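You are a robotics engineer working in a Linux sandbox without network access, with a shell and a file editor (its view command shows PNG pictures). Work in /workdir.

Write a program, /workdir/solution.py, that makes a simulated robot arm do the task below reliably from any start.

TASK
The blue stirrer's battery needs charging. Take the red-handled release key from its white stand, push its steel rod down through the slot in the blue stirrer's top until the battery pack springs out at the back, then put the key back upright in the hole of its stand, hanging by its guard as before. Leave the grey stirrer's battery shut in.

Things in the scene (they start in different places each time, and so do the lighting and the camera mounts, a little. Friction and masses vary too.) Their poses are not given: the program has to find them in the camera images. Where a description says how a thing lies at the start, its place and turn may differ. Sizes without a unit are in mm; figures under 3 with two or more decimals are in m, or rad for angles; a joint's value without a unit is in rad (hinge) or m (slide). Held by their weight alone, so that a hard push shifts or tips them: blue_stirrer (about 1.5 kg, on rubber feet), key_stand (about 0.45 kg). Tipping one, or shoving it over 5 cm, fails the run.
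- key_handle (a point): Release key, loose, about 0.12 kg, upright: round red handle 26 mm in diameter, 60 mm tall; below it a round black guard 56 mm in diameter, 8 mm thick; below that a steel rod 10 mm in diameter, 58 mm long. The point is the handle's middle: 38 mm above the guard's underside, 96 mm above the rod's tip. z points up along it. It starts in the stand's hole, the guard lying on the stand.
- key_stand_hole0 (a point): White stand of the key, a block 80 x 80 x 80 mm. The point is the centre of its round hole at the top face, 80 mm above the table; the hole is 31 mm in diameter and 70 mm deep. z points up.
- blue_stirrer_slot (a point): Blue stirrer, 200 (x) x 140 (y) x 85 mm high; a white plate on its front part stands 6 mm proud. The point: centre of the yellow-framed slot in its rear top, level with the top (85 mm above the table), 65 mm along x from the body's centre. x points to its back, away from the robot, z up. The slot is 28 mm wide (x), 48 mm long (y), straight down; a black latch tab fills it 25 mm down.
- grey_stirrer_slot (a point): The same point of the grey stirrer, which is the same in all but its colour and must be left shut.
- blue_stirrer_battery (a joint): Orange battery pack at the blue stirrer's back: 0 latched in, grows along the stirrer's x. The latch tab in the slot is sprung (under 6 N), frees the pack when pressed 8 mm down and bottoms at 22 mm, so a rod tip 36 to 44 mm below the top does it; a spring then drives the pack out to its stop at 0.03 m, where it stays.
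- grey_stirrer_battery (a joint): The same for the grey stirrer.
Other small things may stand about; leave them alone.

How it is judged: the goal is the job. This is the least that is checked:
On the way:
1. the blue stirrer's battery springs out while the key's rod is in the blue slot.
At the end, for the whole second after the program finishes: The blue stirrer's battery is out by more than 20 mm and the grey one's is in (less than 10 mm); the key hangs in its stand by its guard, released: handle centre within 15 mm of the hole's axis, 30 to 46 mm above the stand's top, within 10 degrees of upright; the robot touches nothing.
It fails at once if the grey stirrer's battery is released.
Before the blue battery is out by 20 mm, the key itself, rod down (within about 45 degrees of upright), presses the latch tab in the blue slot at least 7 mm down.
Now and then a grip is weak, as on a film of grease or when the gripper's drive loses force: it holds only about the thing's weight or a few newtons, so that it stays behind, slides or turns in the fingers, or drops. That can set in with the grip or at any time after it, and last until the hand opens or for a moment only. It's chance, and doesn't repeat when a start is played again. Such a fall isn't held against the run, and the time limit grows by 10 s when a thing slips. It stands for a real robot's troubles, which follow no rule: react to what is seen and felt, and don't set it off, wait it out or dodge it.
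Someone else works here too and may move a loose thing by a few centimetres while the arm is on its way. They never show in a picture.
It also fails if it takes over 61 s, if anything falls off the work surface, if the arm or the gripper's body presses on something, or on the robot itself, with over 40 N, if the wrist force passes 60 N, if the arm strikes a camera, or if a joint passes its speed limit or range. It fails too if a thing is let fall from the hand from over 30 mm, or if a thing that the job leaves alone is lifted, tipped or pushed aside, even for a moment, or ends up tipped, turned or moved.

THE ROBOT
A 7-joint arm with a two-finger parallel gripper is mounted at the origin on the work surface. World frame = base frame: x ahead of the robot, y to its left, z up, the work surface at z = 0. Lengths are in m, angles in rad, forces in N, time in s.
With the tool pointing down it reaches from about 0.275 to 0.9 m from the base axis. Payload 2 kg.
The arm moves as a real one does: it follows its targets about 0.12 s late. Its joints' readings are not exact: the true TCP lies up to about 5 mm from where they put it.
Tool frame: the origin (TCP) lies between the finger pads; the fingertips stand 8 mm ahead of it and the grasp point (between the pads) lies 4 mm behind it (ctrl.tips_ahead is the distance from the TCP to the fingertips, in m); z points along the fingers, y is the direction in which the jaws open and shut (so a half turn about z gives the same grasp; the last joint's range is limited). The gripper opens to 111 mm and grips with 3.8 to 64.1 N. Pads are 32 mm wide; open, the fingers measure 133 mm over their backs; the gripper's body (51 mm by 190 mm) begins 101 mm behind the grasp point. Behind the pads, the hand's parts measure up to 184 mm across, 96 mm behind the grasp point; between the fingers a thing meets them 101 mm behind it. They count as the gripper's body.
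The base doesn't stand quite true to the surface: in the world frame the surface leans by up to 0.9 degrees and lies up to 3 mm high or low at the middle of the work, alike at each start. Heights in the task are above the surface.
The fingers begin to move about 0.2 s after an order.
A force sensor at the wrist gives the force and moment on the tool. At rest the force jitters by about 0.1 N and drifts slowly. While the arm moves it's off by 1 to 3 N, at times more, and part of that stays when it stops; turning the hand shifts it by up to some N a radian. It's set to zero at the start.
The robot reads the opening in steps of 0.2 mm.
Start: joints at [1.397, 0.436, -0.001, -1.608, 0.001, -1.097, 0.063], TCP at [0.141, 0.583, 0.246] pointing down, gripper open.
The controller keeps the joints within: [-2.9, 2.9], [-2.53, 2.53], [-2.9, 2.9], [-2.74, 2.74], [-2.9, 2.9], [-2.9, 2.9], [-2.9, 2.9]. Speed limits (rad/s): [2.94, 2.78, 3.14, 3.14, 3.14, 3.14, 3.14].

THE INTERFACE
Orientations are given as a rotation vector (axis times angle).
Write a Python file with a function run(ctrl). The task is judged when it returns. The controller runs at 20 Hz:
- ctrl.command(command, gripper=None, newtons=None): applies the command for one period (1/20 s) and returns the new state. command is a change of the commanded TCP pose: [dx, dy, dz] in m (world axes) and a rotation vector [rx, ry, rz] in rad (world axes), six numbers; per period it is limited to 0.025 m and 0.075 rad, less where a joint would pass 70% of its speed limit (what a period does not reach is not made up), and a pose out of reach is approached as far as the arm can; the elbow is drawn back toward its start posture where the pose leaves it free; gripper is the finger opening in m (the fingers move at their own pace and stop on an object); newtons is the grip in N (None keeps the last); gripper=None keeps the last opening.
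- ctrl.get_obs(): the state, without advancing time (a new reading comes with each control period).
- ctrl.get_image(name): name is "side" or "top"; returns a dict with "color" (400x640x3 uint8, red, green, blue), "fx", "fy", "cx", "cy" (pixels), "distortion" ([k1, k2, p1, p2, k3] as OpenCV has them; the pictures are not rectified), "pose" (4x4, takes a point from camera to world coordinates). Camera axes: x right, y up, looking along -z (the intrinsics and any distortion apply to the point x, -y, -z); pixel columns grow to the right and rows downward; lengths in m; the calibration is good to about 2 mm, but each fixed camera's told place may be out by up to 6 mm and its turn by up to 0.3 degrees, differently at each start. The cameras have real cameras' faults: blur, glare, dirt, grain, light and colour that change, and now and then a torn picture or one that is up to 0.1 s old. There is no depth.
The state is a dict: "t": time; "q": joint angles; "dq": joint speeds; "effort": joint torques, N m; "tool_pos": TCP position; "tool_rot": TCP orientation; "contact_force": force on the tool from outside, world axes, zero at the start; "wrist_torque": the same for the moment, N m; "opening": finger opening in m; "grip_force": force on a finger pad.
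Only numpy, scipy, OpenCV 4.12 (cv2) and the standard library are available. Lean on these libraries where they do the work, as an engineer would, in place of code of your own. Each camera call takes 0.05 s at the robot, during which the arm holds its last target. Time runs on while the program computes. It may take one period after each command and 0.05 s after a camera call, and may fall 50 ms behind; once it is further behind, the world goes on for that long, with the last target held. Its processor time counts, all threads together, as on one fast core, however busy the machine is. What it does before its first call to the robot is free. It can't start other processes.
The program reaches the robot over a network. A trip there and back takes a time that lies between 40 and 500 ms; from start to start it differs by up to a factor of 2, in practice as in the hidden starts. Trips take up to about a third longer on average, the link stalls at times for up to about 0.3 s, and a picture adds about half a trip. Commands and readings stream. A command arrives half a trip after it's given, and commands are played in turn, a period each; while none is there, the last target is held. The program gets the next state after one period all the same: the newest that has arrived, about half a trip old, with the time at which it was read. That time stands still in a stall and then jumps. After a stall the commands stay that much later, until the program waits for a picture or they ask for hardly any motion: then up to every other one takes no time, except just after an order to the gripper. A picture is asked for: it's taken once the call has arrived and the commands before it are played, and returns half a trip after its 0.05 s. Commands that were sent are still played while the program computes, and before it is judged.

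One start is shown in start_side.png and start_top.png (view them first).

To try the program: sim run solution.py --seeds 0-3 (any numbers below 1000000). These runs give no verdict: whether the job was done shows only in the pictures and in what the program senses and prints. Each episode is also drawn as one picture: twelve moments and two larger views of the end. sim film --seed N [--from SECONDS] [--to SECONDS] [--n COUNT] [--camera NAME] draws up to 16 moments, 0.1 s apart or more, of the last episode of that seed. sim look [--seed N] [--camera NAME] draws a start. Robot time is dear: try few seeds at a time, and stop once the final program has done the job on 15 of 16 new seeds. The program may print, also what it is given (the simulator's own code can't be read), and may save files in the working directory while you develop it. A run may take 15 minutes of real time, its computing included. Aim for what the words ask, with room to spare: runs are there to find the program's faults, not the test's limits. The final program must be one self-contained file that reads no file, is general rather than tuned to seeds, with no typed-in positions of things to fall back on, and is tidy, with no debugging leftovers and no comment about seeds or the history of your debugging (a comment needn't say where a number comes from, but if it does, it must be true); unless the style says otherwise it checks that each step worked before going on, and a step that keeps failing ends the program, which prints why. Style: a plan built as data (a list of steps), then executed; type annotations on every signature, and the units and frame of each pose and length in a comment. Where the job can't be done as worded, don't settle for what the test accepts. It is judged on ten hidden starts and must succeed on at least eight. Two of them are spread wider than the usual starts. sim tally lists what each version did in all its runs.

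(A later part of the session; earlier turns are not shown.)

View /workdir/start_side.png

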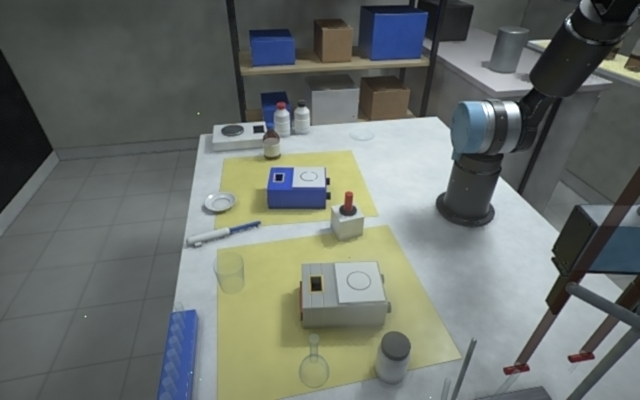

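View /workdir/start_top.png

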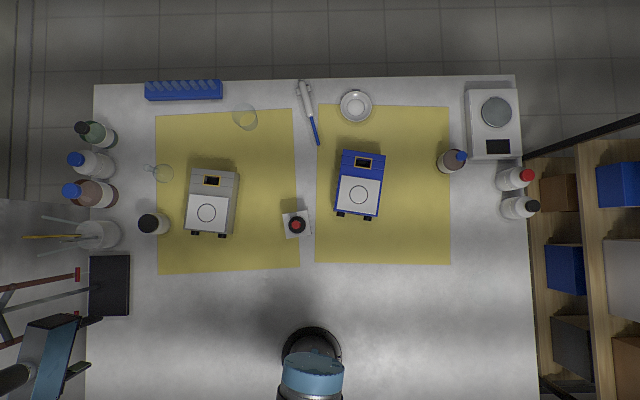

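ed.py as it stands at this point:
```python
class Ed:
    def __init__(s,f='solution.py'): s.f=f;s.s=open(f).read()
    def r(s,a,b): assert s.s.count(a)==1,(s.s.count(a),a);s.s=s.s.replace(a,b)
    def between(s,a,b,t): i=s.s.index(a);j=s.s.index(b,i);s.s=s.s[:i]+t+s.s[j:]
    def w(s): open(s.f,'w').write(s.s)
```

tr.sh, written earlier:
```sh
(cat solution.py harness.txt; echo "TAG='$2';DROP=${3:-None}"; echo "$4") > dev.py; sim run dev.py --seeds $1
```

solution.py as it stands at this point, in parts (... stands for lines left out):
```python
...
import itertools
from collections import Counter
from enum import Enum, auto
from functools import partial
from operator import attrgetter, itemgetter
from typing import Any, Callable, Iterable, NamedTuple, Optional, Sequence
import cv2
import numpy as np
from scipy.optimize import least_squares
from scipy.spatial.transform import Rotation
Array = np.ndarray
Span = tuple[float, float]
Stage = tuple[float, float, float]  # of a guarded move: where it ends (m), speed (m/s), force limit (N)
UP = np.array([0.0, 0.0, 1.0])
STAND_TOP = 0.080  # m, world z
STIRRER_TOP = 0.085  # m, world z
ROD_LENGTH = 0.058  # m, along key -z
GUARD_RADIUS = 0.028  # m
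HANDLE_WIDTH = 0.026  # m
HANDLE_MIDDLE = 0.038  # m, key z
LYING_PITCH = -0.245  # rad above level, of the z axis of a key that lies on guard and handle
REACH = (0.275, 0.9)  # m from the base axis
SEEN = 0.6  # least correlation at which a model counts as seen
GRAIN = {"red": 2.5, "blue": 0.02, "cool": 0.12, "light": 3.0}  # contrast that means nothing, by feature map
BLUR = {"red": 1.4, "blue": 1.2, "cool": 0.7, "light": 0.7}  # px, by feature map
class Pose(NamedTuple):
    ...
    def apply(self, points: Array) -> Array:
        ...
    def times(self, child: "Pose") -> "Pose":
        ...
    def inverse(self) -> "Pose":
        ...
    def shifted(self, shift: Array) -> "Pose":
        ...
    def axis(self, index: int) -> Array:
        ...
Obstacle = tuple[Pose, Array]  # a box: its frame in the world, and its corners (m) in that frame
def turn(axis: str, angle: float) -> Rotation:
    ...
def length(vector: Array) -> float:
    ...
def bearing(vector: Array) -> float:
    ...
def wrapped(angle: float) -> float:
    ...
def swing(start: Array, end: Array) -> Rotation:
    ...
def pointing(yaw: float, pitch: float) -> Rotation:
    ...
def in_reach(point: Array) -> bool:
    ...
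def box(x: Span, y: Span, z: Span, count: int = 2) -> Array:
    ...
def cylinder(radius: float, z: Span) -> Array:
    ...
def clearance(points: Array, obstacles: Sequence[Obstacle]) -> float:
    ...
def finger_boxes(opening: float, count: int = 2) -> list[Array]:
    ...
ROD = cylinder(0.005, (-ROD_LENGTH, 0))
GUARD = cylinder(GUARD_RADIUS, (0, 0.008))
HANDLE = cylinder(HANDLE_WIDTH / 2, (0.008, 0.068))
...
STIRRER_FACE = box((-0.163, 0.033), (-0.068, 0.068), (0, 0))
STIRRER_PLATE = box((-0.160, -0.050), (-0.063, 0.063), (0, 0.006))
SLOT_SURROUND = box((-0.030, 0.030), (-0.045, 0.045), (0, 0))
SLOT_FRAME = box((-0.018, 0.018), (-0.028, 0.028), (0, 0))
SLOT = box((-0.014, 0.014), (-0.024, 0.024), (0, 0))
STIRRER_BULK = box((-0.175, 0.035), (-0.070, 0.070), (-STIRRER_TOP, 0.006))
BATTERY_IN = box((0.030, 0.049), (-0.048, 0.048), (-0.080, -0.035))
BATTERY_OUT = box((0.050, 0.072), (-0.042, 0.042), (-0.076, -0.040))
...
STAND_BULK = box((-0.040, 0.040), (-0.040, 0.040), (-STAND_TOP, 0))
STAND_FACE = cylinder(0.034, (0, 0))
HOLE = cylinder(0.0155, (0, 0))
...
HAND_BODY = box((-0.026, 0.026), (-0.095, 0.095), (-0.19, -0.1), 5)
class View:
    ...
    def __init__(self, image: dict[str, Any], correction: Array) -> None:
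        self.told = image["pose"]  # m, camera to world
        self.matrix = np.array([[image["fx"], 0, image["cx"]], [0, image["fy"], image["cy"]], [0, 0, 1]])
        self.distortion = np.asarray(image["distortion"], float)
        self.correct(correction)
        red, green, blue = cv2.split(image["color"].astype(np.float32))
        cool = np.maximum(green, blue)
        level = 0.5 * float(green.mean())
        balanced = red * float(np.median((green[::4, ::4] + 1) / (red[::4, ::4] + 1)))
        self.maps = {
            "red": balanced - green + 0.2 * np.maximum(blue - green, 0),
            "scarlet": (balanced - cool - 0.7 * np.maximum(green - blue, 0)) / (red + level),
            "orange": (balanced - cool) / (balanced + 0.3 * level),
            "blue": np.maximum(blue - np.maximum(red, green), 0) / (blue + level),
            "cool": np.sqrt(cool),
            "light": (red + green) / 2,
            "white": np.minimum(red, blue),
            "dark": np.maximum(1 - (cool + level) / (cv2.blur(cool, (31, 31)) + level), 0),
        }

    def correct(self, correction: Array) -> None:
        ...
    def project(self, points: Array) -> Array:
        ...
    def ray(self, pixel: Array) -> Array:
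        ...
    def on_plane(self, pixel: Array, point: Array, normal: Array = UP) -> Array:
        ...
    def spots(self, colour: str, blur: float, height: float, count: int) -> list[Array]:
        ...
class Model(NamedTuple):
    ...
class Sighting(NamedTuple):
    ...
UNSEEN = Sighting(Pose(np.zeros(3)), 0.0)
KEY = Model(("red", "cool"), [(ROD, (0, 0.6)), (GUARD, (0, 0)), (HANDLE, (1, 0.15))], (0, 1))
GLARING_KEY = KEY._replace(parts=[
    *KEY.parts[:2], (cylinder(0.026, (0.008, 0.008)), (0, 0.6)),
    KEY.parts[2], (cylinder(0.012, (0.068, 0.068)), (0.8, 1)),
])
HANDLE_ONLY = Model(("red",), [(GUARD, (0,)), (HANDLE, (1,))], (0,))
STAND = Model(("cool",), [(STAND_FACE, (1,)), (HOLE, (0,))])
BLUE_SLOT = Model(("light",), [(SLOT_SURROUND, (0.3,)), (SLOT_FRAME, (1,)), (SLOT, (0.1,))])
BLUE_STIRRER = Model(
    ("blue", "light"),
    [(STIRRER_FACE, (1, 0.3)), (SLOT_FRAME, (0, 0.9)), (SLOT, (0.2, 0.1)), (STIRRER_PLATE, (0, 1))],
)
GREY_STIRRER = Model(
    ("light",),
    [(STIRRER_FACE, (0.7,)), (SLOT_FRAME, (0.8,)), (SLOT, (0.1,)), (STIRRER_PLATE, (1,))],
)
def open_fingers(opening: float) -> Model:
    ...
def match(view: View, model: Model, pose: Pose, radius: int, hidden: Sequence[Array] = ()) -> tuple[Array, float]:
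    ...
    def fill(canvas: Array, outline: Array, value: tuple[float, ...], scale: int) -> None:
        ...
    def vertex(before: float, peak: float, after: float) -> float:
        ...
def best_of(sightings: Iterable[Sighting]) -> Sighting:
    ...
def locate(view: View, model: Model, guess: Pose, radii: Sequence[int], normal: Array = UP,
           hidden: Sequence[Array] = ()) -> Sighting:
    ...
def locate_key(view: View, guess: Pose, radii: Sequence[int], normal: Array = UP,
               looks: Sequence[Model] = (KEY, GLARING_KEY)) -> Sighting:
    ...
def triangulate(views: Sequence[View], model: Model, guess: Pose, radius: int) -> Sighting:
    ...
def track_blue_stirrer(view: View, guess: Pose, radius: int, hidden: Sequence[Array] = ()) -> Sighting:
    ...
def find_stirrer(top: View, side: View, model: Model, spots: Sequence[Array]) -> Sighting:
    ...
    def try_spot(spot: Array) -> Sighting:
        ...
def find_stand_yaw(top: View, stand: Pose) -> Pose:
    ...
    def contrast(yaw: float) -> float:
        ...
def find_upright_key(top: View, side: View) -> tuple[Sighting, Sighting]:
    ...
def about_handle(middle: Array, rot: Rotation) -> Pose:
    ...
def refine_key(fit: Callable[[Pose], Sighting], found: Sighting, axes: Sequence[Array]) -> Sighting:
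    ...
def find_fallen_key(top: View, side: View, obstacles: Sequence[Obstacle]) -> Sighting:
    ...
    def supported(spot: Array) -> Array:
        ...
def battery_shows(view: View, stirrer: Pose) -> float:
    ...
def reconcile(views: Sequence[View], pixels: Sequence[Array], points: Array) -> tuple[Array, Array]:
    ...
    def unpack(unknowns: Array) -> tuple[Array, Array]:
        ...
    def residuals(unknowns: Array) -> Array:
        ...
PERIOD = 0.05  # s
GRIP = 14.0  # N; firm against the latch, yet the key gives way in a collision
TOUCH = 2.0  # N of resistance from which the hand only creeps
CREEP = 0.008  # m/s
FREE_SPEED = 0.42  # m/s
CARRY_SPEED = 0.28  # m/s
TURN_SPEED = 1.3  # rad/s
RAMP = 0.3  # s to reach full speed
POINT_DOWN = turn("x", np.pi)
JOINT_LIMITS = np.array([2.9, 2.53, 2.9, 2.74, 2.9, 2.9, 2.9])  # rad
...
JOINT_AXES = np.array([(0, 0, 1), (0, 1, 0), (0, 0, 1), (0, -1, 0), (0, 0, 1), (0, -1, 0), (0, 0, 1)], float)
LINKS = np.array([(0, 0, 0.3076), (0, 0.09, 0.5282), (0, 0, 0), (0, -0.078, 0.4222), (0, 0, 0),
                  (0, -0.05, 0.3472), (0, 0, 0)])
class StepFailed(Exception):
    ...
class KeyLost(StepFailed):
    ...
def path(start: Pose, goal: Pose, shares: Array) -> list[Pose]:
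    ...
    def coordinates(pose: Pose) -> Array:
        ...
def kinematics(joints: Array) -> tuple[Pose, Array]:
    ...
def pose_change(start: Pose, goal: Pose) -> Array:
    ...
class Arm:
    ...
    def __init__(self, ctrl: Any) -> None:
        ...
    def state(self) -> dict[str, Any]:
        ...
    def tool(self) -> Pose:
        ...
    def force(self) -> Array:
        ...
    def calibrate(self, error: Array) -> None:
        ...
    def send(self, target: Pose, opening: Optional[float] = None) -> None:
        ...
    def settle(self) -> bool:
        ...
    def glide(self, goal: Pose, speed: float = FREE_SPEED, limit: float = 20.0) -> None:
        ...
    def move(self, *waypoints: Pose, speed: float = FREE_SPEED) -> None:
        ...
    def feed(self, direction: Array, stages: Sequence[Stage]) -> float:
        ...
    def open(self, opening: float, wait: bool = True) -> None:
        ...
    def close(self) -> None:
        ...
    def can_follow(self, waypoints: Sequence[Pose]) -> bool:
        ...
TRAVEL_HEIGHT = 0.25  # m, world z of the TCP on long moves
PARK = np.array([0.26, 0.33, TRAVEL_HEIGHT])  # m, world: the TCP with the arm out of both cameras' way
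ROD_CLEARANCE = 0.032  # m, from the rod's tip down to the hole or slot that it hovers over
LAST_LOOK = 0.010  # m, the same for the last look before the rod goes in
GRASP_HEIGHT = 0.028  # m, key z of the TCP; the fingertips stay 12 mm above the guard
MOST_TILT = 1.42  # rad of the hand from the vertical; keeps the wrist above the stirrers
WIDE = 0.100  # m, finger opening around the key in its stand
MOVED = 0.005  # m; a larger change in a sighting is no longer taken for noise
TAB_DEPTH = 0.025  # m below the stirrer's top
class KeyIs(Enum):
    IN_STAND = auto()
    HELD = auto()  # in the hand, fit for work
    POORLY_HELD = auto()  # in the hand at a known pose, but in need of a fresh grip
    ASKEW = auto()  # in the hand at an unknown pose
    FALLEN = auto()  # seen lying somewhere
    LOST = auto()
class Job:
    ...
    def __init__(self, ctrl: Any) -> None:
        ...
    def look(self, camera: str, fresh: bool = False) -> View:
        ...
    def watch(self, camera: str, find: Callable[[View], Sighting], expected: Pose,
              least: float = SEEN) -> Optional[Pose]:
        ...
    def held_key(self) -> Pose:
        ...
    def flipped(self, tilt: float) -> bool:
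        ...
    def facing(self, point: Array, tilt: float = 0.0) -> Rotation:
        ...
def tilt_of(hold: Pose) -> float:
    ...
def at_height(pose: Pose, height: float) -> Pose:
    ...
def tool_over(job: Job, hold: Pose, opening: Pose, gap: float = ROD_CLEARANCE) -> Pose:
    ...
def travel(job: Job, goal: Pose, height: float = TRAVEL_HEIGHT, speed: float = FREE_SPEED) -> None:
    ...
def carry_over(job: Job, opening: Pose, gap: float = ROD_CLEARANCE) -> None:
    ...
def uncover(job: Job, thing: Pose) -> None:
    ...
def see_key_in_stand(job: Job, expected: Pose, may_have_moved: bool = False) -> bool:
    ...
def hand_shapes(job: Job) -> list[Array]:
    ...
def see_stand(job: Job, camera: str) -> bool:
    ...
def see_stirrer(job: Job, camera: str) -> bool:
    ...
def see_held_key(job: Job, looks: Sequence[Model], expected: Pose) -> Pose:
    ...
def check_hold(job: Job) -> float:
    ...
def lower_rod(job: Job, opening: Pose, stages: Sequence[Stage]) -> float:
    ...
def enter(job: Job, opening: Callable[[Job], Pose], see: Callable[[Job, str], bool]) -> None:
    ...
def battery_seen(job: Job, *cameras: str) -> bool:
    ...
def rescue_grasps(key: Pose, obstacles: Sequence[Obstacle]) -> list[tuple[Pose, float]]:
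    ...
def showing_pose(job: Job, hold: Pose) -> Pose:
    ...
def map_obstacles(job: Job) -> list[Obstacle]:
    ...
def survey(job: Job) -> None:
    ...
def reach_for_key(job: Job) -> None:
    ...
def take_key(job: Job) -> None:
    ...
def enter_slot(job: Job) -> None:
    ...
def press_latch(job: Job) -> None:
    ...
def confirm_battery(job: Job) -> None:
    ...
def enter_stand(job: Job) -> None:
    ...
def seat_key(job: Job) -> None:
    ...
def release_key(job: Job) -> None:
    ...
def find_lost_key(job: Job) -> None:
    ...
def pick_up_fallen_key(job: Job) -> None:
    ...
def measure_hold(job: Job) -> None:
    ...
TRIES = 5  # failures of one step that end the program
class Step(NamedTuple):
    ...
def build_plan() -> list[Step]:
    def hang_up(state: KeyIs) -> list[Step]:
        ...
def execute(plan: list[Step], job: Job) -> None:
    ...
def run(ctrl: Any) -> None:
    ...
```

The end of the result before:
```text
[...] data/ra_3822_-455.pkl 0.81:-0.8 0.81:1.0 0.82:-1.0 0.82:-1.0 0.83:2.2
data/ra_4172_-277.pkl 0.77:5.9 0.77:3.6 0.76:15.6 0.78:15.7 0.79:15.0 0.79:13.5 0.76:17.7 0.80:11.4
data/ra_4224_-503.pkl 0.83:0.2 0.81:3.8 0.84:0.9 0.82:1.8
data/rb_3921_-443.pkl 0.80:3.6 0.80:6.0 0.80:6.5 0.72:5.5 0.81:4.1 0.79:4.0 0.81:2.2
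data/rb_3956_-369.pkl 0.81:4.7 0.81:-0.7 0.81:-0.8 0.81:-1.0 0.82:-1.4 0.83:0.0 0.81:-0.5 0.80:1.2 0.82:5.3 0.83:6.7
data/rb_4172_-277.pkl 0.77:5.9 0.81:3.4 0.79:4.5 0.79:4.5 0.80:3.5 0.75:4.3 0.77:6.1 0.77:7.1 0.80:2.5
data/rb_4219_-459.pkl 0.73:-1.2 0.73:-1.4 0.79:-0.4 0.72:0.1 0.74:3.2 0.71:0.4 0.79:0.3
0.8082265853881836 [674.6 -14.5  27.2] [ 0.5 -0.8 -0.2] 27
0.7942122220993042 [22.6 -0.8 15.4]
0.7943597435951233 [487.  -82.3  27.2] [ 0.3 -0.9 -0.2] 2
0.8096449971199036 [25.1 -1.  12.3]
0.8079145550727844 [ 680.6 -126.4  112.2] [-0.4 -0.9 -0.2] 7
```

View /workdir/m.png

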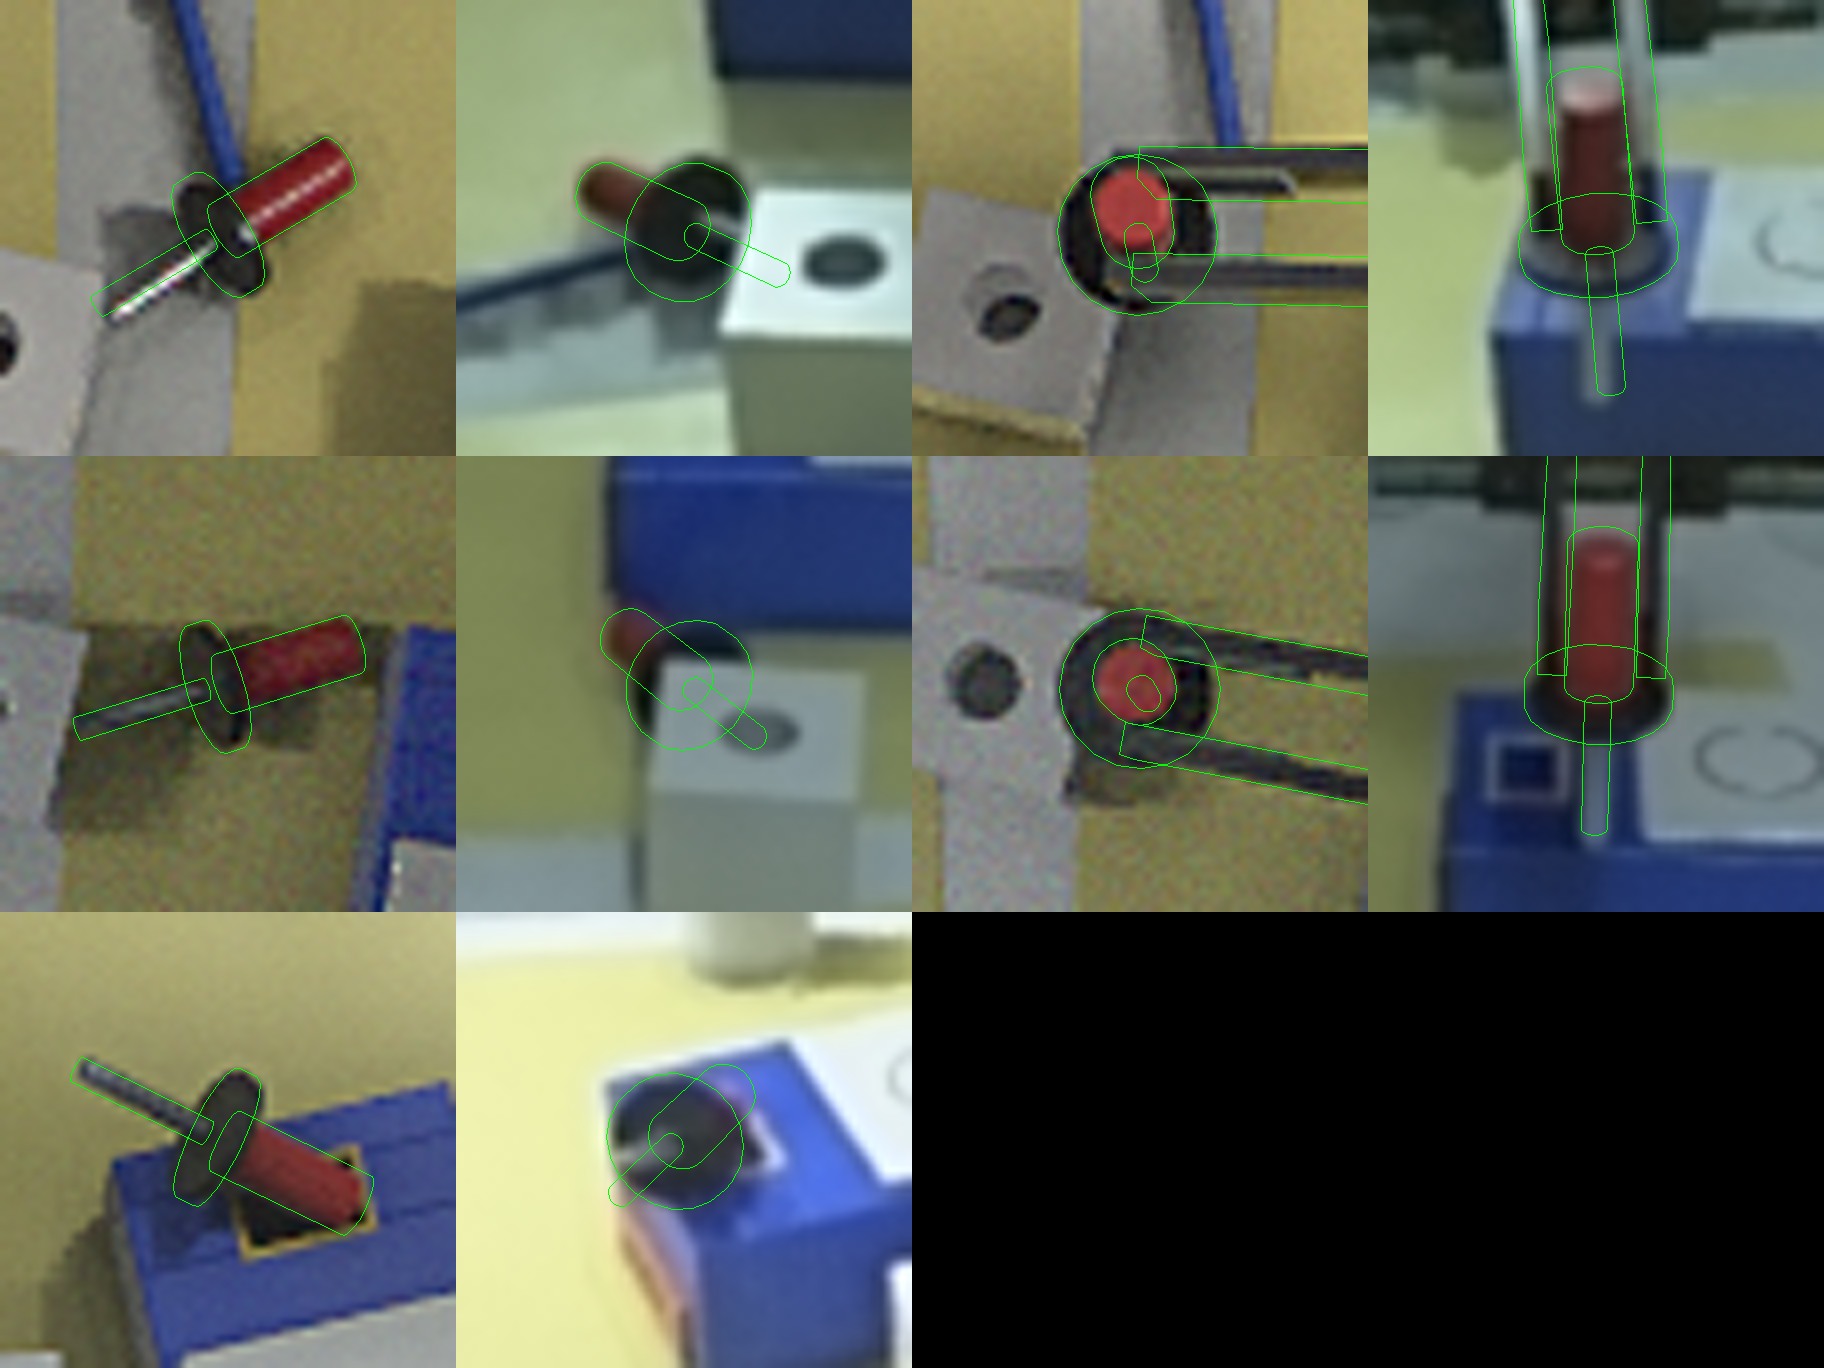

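```bash
cd /workdir; cat > t6.py <<'E'
import pickle,glob,sys
src=open('solution.py').read();A='balanced - green + 0.2 * np.maximum(blue - green, 0)'
for name,new in(('lin',A),('norm',f'({A}) * 3 * level / (red + level)'),('half',f'({A}) * 5 * level / (red + 3*level)')):
    exec(src.replace(A,new));Z=[];Y=[];SC=[]
    for f in sorted(glob.glob('data/r[abc]*')):
        if 'ra_4172' in f or 'ra_3956' in f: continue
        log,ims,*_=pickle.load(open(f,'rb'));t,s=vs=[View(i[2],np.zeros(6)) for i in ims[:2]]
        k=find_upright_key(t,s);b=find_stirrer(t,s,BLUE_STIRRER,t.spots('blue',8,.085,5));b=[track_blue_stirrer(v,b.pose,14) for v in vs]
        P=[np.array([x.pose.pos,y.pose.pos]) for x,y in zip(k,b)];cor,_=reconcile(vs,[v.project(p) for v,p in zip(vs,P)],P[0]);d=P[1]-P[0];Y.append(round((d[0,1]-d[1,1])*1e3));SC.append(round(k[1].score,2));z=[]
        for n,c,i,o in ims:
            T=Pose(o['tool_pos'],Rotation.from_rotvec(o['tool_rot']))
            if c=='side' and .02<o['opening']<.03 and 'press' not in n and T.axis(2)[2]<-.99:
                K=Pose(T.pos-.028*UP);z.append(round((locate_key(View(i,cor[1]),K,[20,3],T.axis(0)).pose.pos-K.pos)[2]*1e3))
        Z.append(z)
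    print(name,Y,SC,Z,np.sqrt(np.mean(np.square(sum(Z,[])))))
E
python3 t6.py
```

```text
lin [-1, -2, 0, -4, 0, 2, 3, 1, 1, -1] [0.9, 0.88, 0.92, 0.94, 0.86, 0.86, 0.72, 0.75, 0.86, 0.93] [[-3, -1, -3, -3, 0], [1, 4, 1, 2], [0, 3, 4, 8, 1, 1, -1], [4, -1, -1, 2, -1, 0, 0, 1, 5, 6], [3, 1, 2, 2, 2, 2, 4, 5, 0], [-2, -3, -2, -1, -2, -1, -1], [], [], [6], [2, 2, 0, 1]] 2.7791013395195128
norm [-1, -1, 1, -3, 2, 3, 3, 2, 2, -1] [0.91, 0.89, 0.94, 0.95, 0.89, 0.87, 0.72, 0.79, 0.87, 0.93] [[-3, -2, -4, -4, 0], [1, 4, 1, 2], [1, 3, 3, 2, 1, 1, -1], [1, -1, -1, -1, -2, 0, -1, 0, 4, 1], [0, 1, 2, 2, 1, 2, 4, 4, 0], [-2, -2, -1, -1, -2, -1, 0], [], [], [0], [2, 2, -2, 1]] 2.026421224406072
half [-1, -2, 0, -3, 1, 2, 3, 2, 1, -1] [0.91, 0.89, 0.93, 0.95, 0.88, 0.87, 0.72, 0.78, 0.87, 0.94] [[-3, -2, -3, -3, 0], [1, 4, 2, 3], [1, 3, 4, 3, 1, 1, -1], [1, -1, -1, -1, -1, 0, -1, 0, 5, 6], [4, 1, 2, 2, 1, 2, 0, 4, 0], [-2, -3, -1, -1, -2, -1, -1], [], [], [5], [2, 2, -1, 1]] 2.387912824952885
```

```bash
cd /workdir; python3 - <<'E'
from ed import Ed
e=Ed();A='balanced - green + 0.2 * np.maximum(blue - green, 0)';e.r(A,f'({A}) * 3 * level / (red + level)');e.w()
E
bash tr.sh 14-17 d "('enter the slot',10)"
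```

```text
seed 14: stopped at 16.10 s: the program stopped with an error, or used up its computing time (16.1 s, 1.57 s of it while the program computed)
  peaks (forces smoothed over 0.04 s; joint_speed as a share of its limit): {'wrist_N': 2.97, 'joint_speed': 0.57}
  printed:
    Traceback (most recent call last):
      File "/workdir/dev.py", line 1214, in run
        try:_run(_C(ctrl))
            ~~~~^^^^^^^^^^
      File "/workdir/dev.py", line 1176, in run
        execute(build_plan(), Job(ctrl))
        ~~~~~~~^^^^^^^^^^^^^^^^^^^^^^^^^
      File "/workdir/dev.py", line 1161, in execute
        step.action(job)
        ~~~~~~~~~~~^^^^^
      File "/workdir/dev.py", line 1192, in a
        try:s.action(job)
            ~~~~~~~~^^^^^
      File "/workdir/dev.py", line 1079, in pick_up_fallen_key
        for (grasp, opening), flip in itertools.product(rescue_grasps(job.key, obstacles)[:30], (np.pi, 0.0)):
                                                                               ^^^^^^^^^
    NameError: name 'obstacles' is not defined. Did you mean: 'Obstacle'?
    0.0 survey the scene  F0 (array([555.1, -34.7,  80. ]), array([ 659.3, -167.3,   85. ]))
    1.8 reach for the key [s KEY 0.86 [0.2 0.7 0. ]][s KEY 0.86 [0.9 2.7 0. ]] F3 [-2.1  0.2 -0. ]
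    7.7 take the key [s KEY 0.81 [ 1.4 -0.2  3.1]] F4 
    9.9 enter the slot  F3 
    11.2 s: 'enter the slot' failed: the key slipped out of the fingers.
    11.2 find the lost key [t STAN 0.93 [-2.3 -0.2  0. ]][t BLUE 0.92 [0.2 0.2 0. ]][t fall 0.85 [ 771.8 -356.8   27.2]][t fall 0.85 [ 771.2 -357.1   27.2]] F2 
    16.0 pick up the fallen key  F0 (array([ 0.2,  1.5, 26.3]), -0.0, array([-0.4,  0.9, -0.2]), array([ 1. ,  0.1,  0. , -2. , -0. , -1. ,  0.5]))
    saved 4164_-366
seed 15: stopped at 17.16 s: the program stopped with an error, or used up its computing time (17.16 s, 1.71 s of it while the program computed)
  peaks (forces smoothed over 0.04 s; joint_speed as a share of its limit): {'wrist_N': 3.66, 'joint_speed': 0.65}
  printed:
    Traceback (most recent call last):
      File "/workdir/dev.py", line 1214, in run
        try:_run(_C(ctrl))
            ~~~~^^^^^^^^^^
      File "/workdir/dev.py", line 1176, in run
        execute(build_plan(), Job(ctrl))
        ~~~~~~~^^^^^^^^^^^^^^^^^^^^^^^^^
      File "/workdir/dev.py", line 1161, in execute
        step.action(job)
        ~~~~~~~~~~~^^^^^
      File "/workdir/dev.py", line 1192, in a
        try:s.action(job)
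            ~~~~~~~~^^^^^
      File "/workdir/dev.py", line 1079, in pick_up_fallen_key
        for (grasp, opening), flip in itertools.product(rescue_grasps(job.key, obstacles)[:30], (np.pi, 0.0)):
                                                                               ^^^^^^^^^
    NameError: name 'obstacles' is not defined. Did you mean: 'Obstacle'?
    0.0 survey the scene  F0 (array([529.8, -98.8,  80. ]), array([595.9, 351.7,  85. ]))
    1.9 reach for the key [s KEY 0.70 [0.2 0.5 0. ]][s KEY 0.68 [0.1 0.  0. ]] F5 [-3.9  0.5 -0. ]
    9.0 take the key [s KEY 0.60 [-3.4  0.5 -2.3]] F2 
    11.7 enter the slot  F2 
    13.0 s: 'enter the slot' failed: the key slipped out of the fingers.
    13.0 find the lost key [t STAN 0.93 [-2.9  2.5  0. ]][t BLUE 0.92 [0.1 0.1 0. ]][t fall 0.90 [559.2  83.1  27.2]][t fall 0.90 [559.1  83.1  27.2]] F3 
    17.1 pick up the fallen key  F0 (array([-0. , -4.1, 27.6]), 0.0, array([ 0.1,  1. , -0.2]), array([ 1.1,  0.1, -0.1, -2. ,  0. , -1. ,  0.5]))
    saved 3926_-322
seed 16: stopped at 15.24 s: the program stopped with an error, or used up its computing time (15.24 s, 1.69 s of it while the program computed)
  peaks (forces smoothed over 0.04 s; joint_speed as a share of its limit): {'wrist_N': 2.93, 'joint_speed': 0.58}; upsets: ['blue_stirrer was moved 20 mm at 5.5 s']
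  printed:
    Traceback (most recent call last):
      File "/workdir/dev.py", line 1214, in run
        try:_run(_C(ctrl))
            ~~~~^^^^^^^^^^
      File "/workdir/dev.py", line 1176, in run
        execute(build_plan(), Job(ctrl))
        ~~~~~~~^^^^^^^^^^^^^^^^^^^^^^^^^
      File "/workdir/dev.py", line 1161, in execute
        step.action(job)
        ~~~~~~~~~~~^^^^^
      File "/workdir/dev.py", line 1192, in a
        try:s.action(job)
            ~~~~~~~~^^^^^
      File "/workdir/dev.py", line 1079, in pick_up_fallen_key
        for (grasp, opening), flip in itertools.product(rescue_grasps(job.key, obstacles)[:30], (np.pi, 0.0)):
                                                                               ^^^^^^^^^
    NameError: name 'obstacles' is not defined. Did you mean: 'Obstacle'?
    0.0 survey the scene  F0 (array([426.7,  85. ,  80. ]), array([ 509.6, -164.5,   85. ]))
    1.7 reach for the key [s KEY 0.84 [-0.2  0.2  0. ]][s KEY 0.86 [0.9 0.4 0. ]] F3 [-1.   0.3 -0. ]
    6.5 take the key [s KEY 0.79 [ 0.1 -0.  -0.2]] F5 
    8.6 enter the slot  F3 
    10.1 s: 'enter the slot' failed: the key slipped out of the fingers.
    10.1 find the lost key [t STAN 0.90 [-1.5 -5.3  0. ]][t STAN 0.90 [-1.4 -5.1  0. ]][t BLUE 0.93 [19.6 -3.8  0. ]][t BLUE 0.93 [19.6 -3.9  0. ]][t fall 0.81 [588.6  -6.5  27.2]][t fall 0.80 [587.6  -6.4  27.2]] F3 
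    15.2 pick up the fallen key  F0 (array([ 1.4,  0.8, 27.3]), -0.01, array([-0.2, -1. , -0.2]), array([ 0.9,  0.1,  0.1, -2. , -0. , -1. ,  0.6]))
    saved 3961_-589
seed 17: stopped at 15.61 s: the program stopped with an error, or used up its computing time (15.61 s, 1.65 s of it while the program computed)
  peaks (forces smoothed over 0.04 s; joint_speed as a share of its limit): {'wrist_N': 2.75, 'joint_speed': 0.66}
  printed:
    Traceback (most recent call last):
      File "/workdir/dev.py", line 1214, in run
        try:_run(_C(ctrl))
            ~~~~^^^^^^^^^^
      File "/workdir/dev.py", line 1176, in run
        execute(build_plan(), Job(ctrl))
        ~~~~~~~^^^^^^^^^^^^^^^^^^^^^^^^^
      File "/workdir/dev.py", line 1161, in execute
        step.action(job)
        ~~~~~~~~~~~^^^^^
      File "/workdir/dev.py", line 1192, in a
        try:s.action(job)
            ~~~~~~~~^^^^^
      File "/workdir/dev.py", line 1079, in pick_up_fallen_key
        for (grasp, opening), flip in itertools.product(rescue_grasps(job.key, obstacles)[:30], (np.pi, 0.0)):
                                                                               ^^^^^^^^^
    NameError: name 'obstacles' is not defined. Did you mean: 'Obstacle'?
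    0.0 survey the scene  F0 (array([492.9, -17.9,  80. ]), array([593.7, 214.9,  85. ]))
    1.7 reach for the key [s KEY 0.94 [0.1 0.7 0. ]][s KEY 0.94 [-0.2 -0.5  0. ]] F3 [-5.5  1.  -0. ]
    8.0 take the key [s KEY 0.82 [-0.6  0.1 -1.2]] F3 
    10.2 enter the slot  F2 
    11.5 s: 'enter the slot' failed: the key slipped out of the fingers.
    11.5 find the lost key [t STAN 0.94 [-4.8 -0.5  0. ]][t BLUE 0.93 [-0.   0.3  0. ]][t fall 0.78 [657.2  38.3  27.2]][t fall 0.78 [656.1  38.   27.2]] F3 
    15.5 pick up the fallen key  F0 (array([-0. , -0.7, 26.5]), -0.0, array([-0.1,  1. , -0.2]), array([ 1.1,  0.2, -0.1, -2. ,  0. , -1. ,  0.5]))
    saved 4234_-244
seed 14 drawn, picture: /workdir/pics/film_34_14.png
seed 15 drawn, picture: /workdir/pics/film_34_15.png
seed 16 drawn, picture: /workdir/pics/film_34_16.png
seed 17 drawn, picture: /workdir/pics/film_34_17.png
4 run
```

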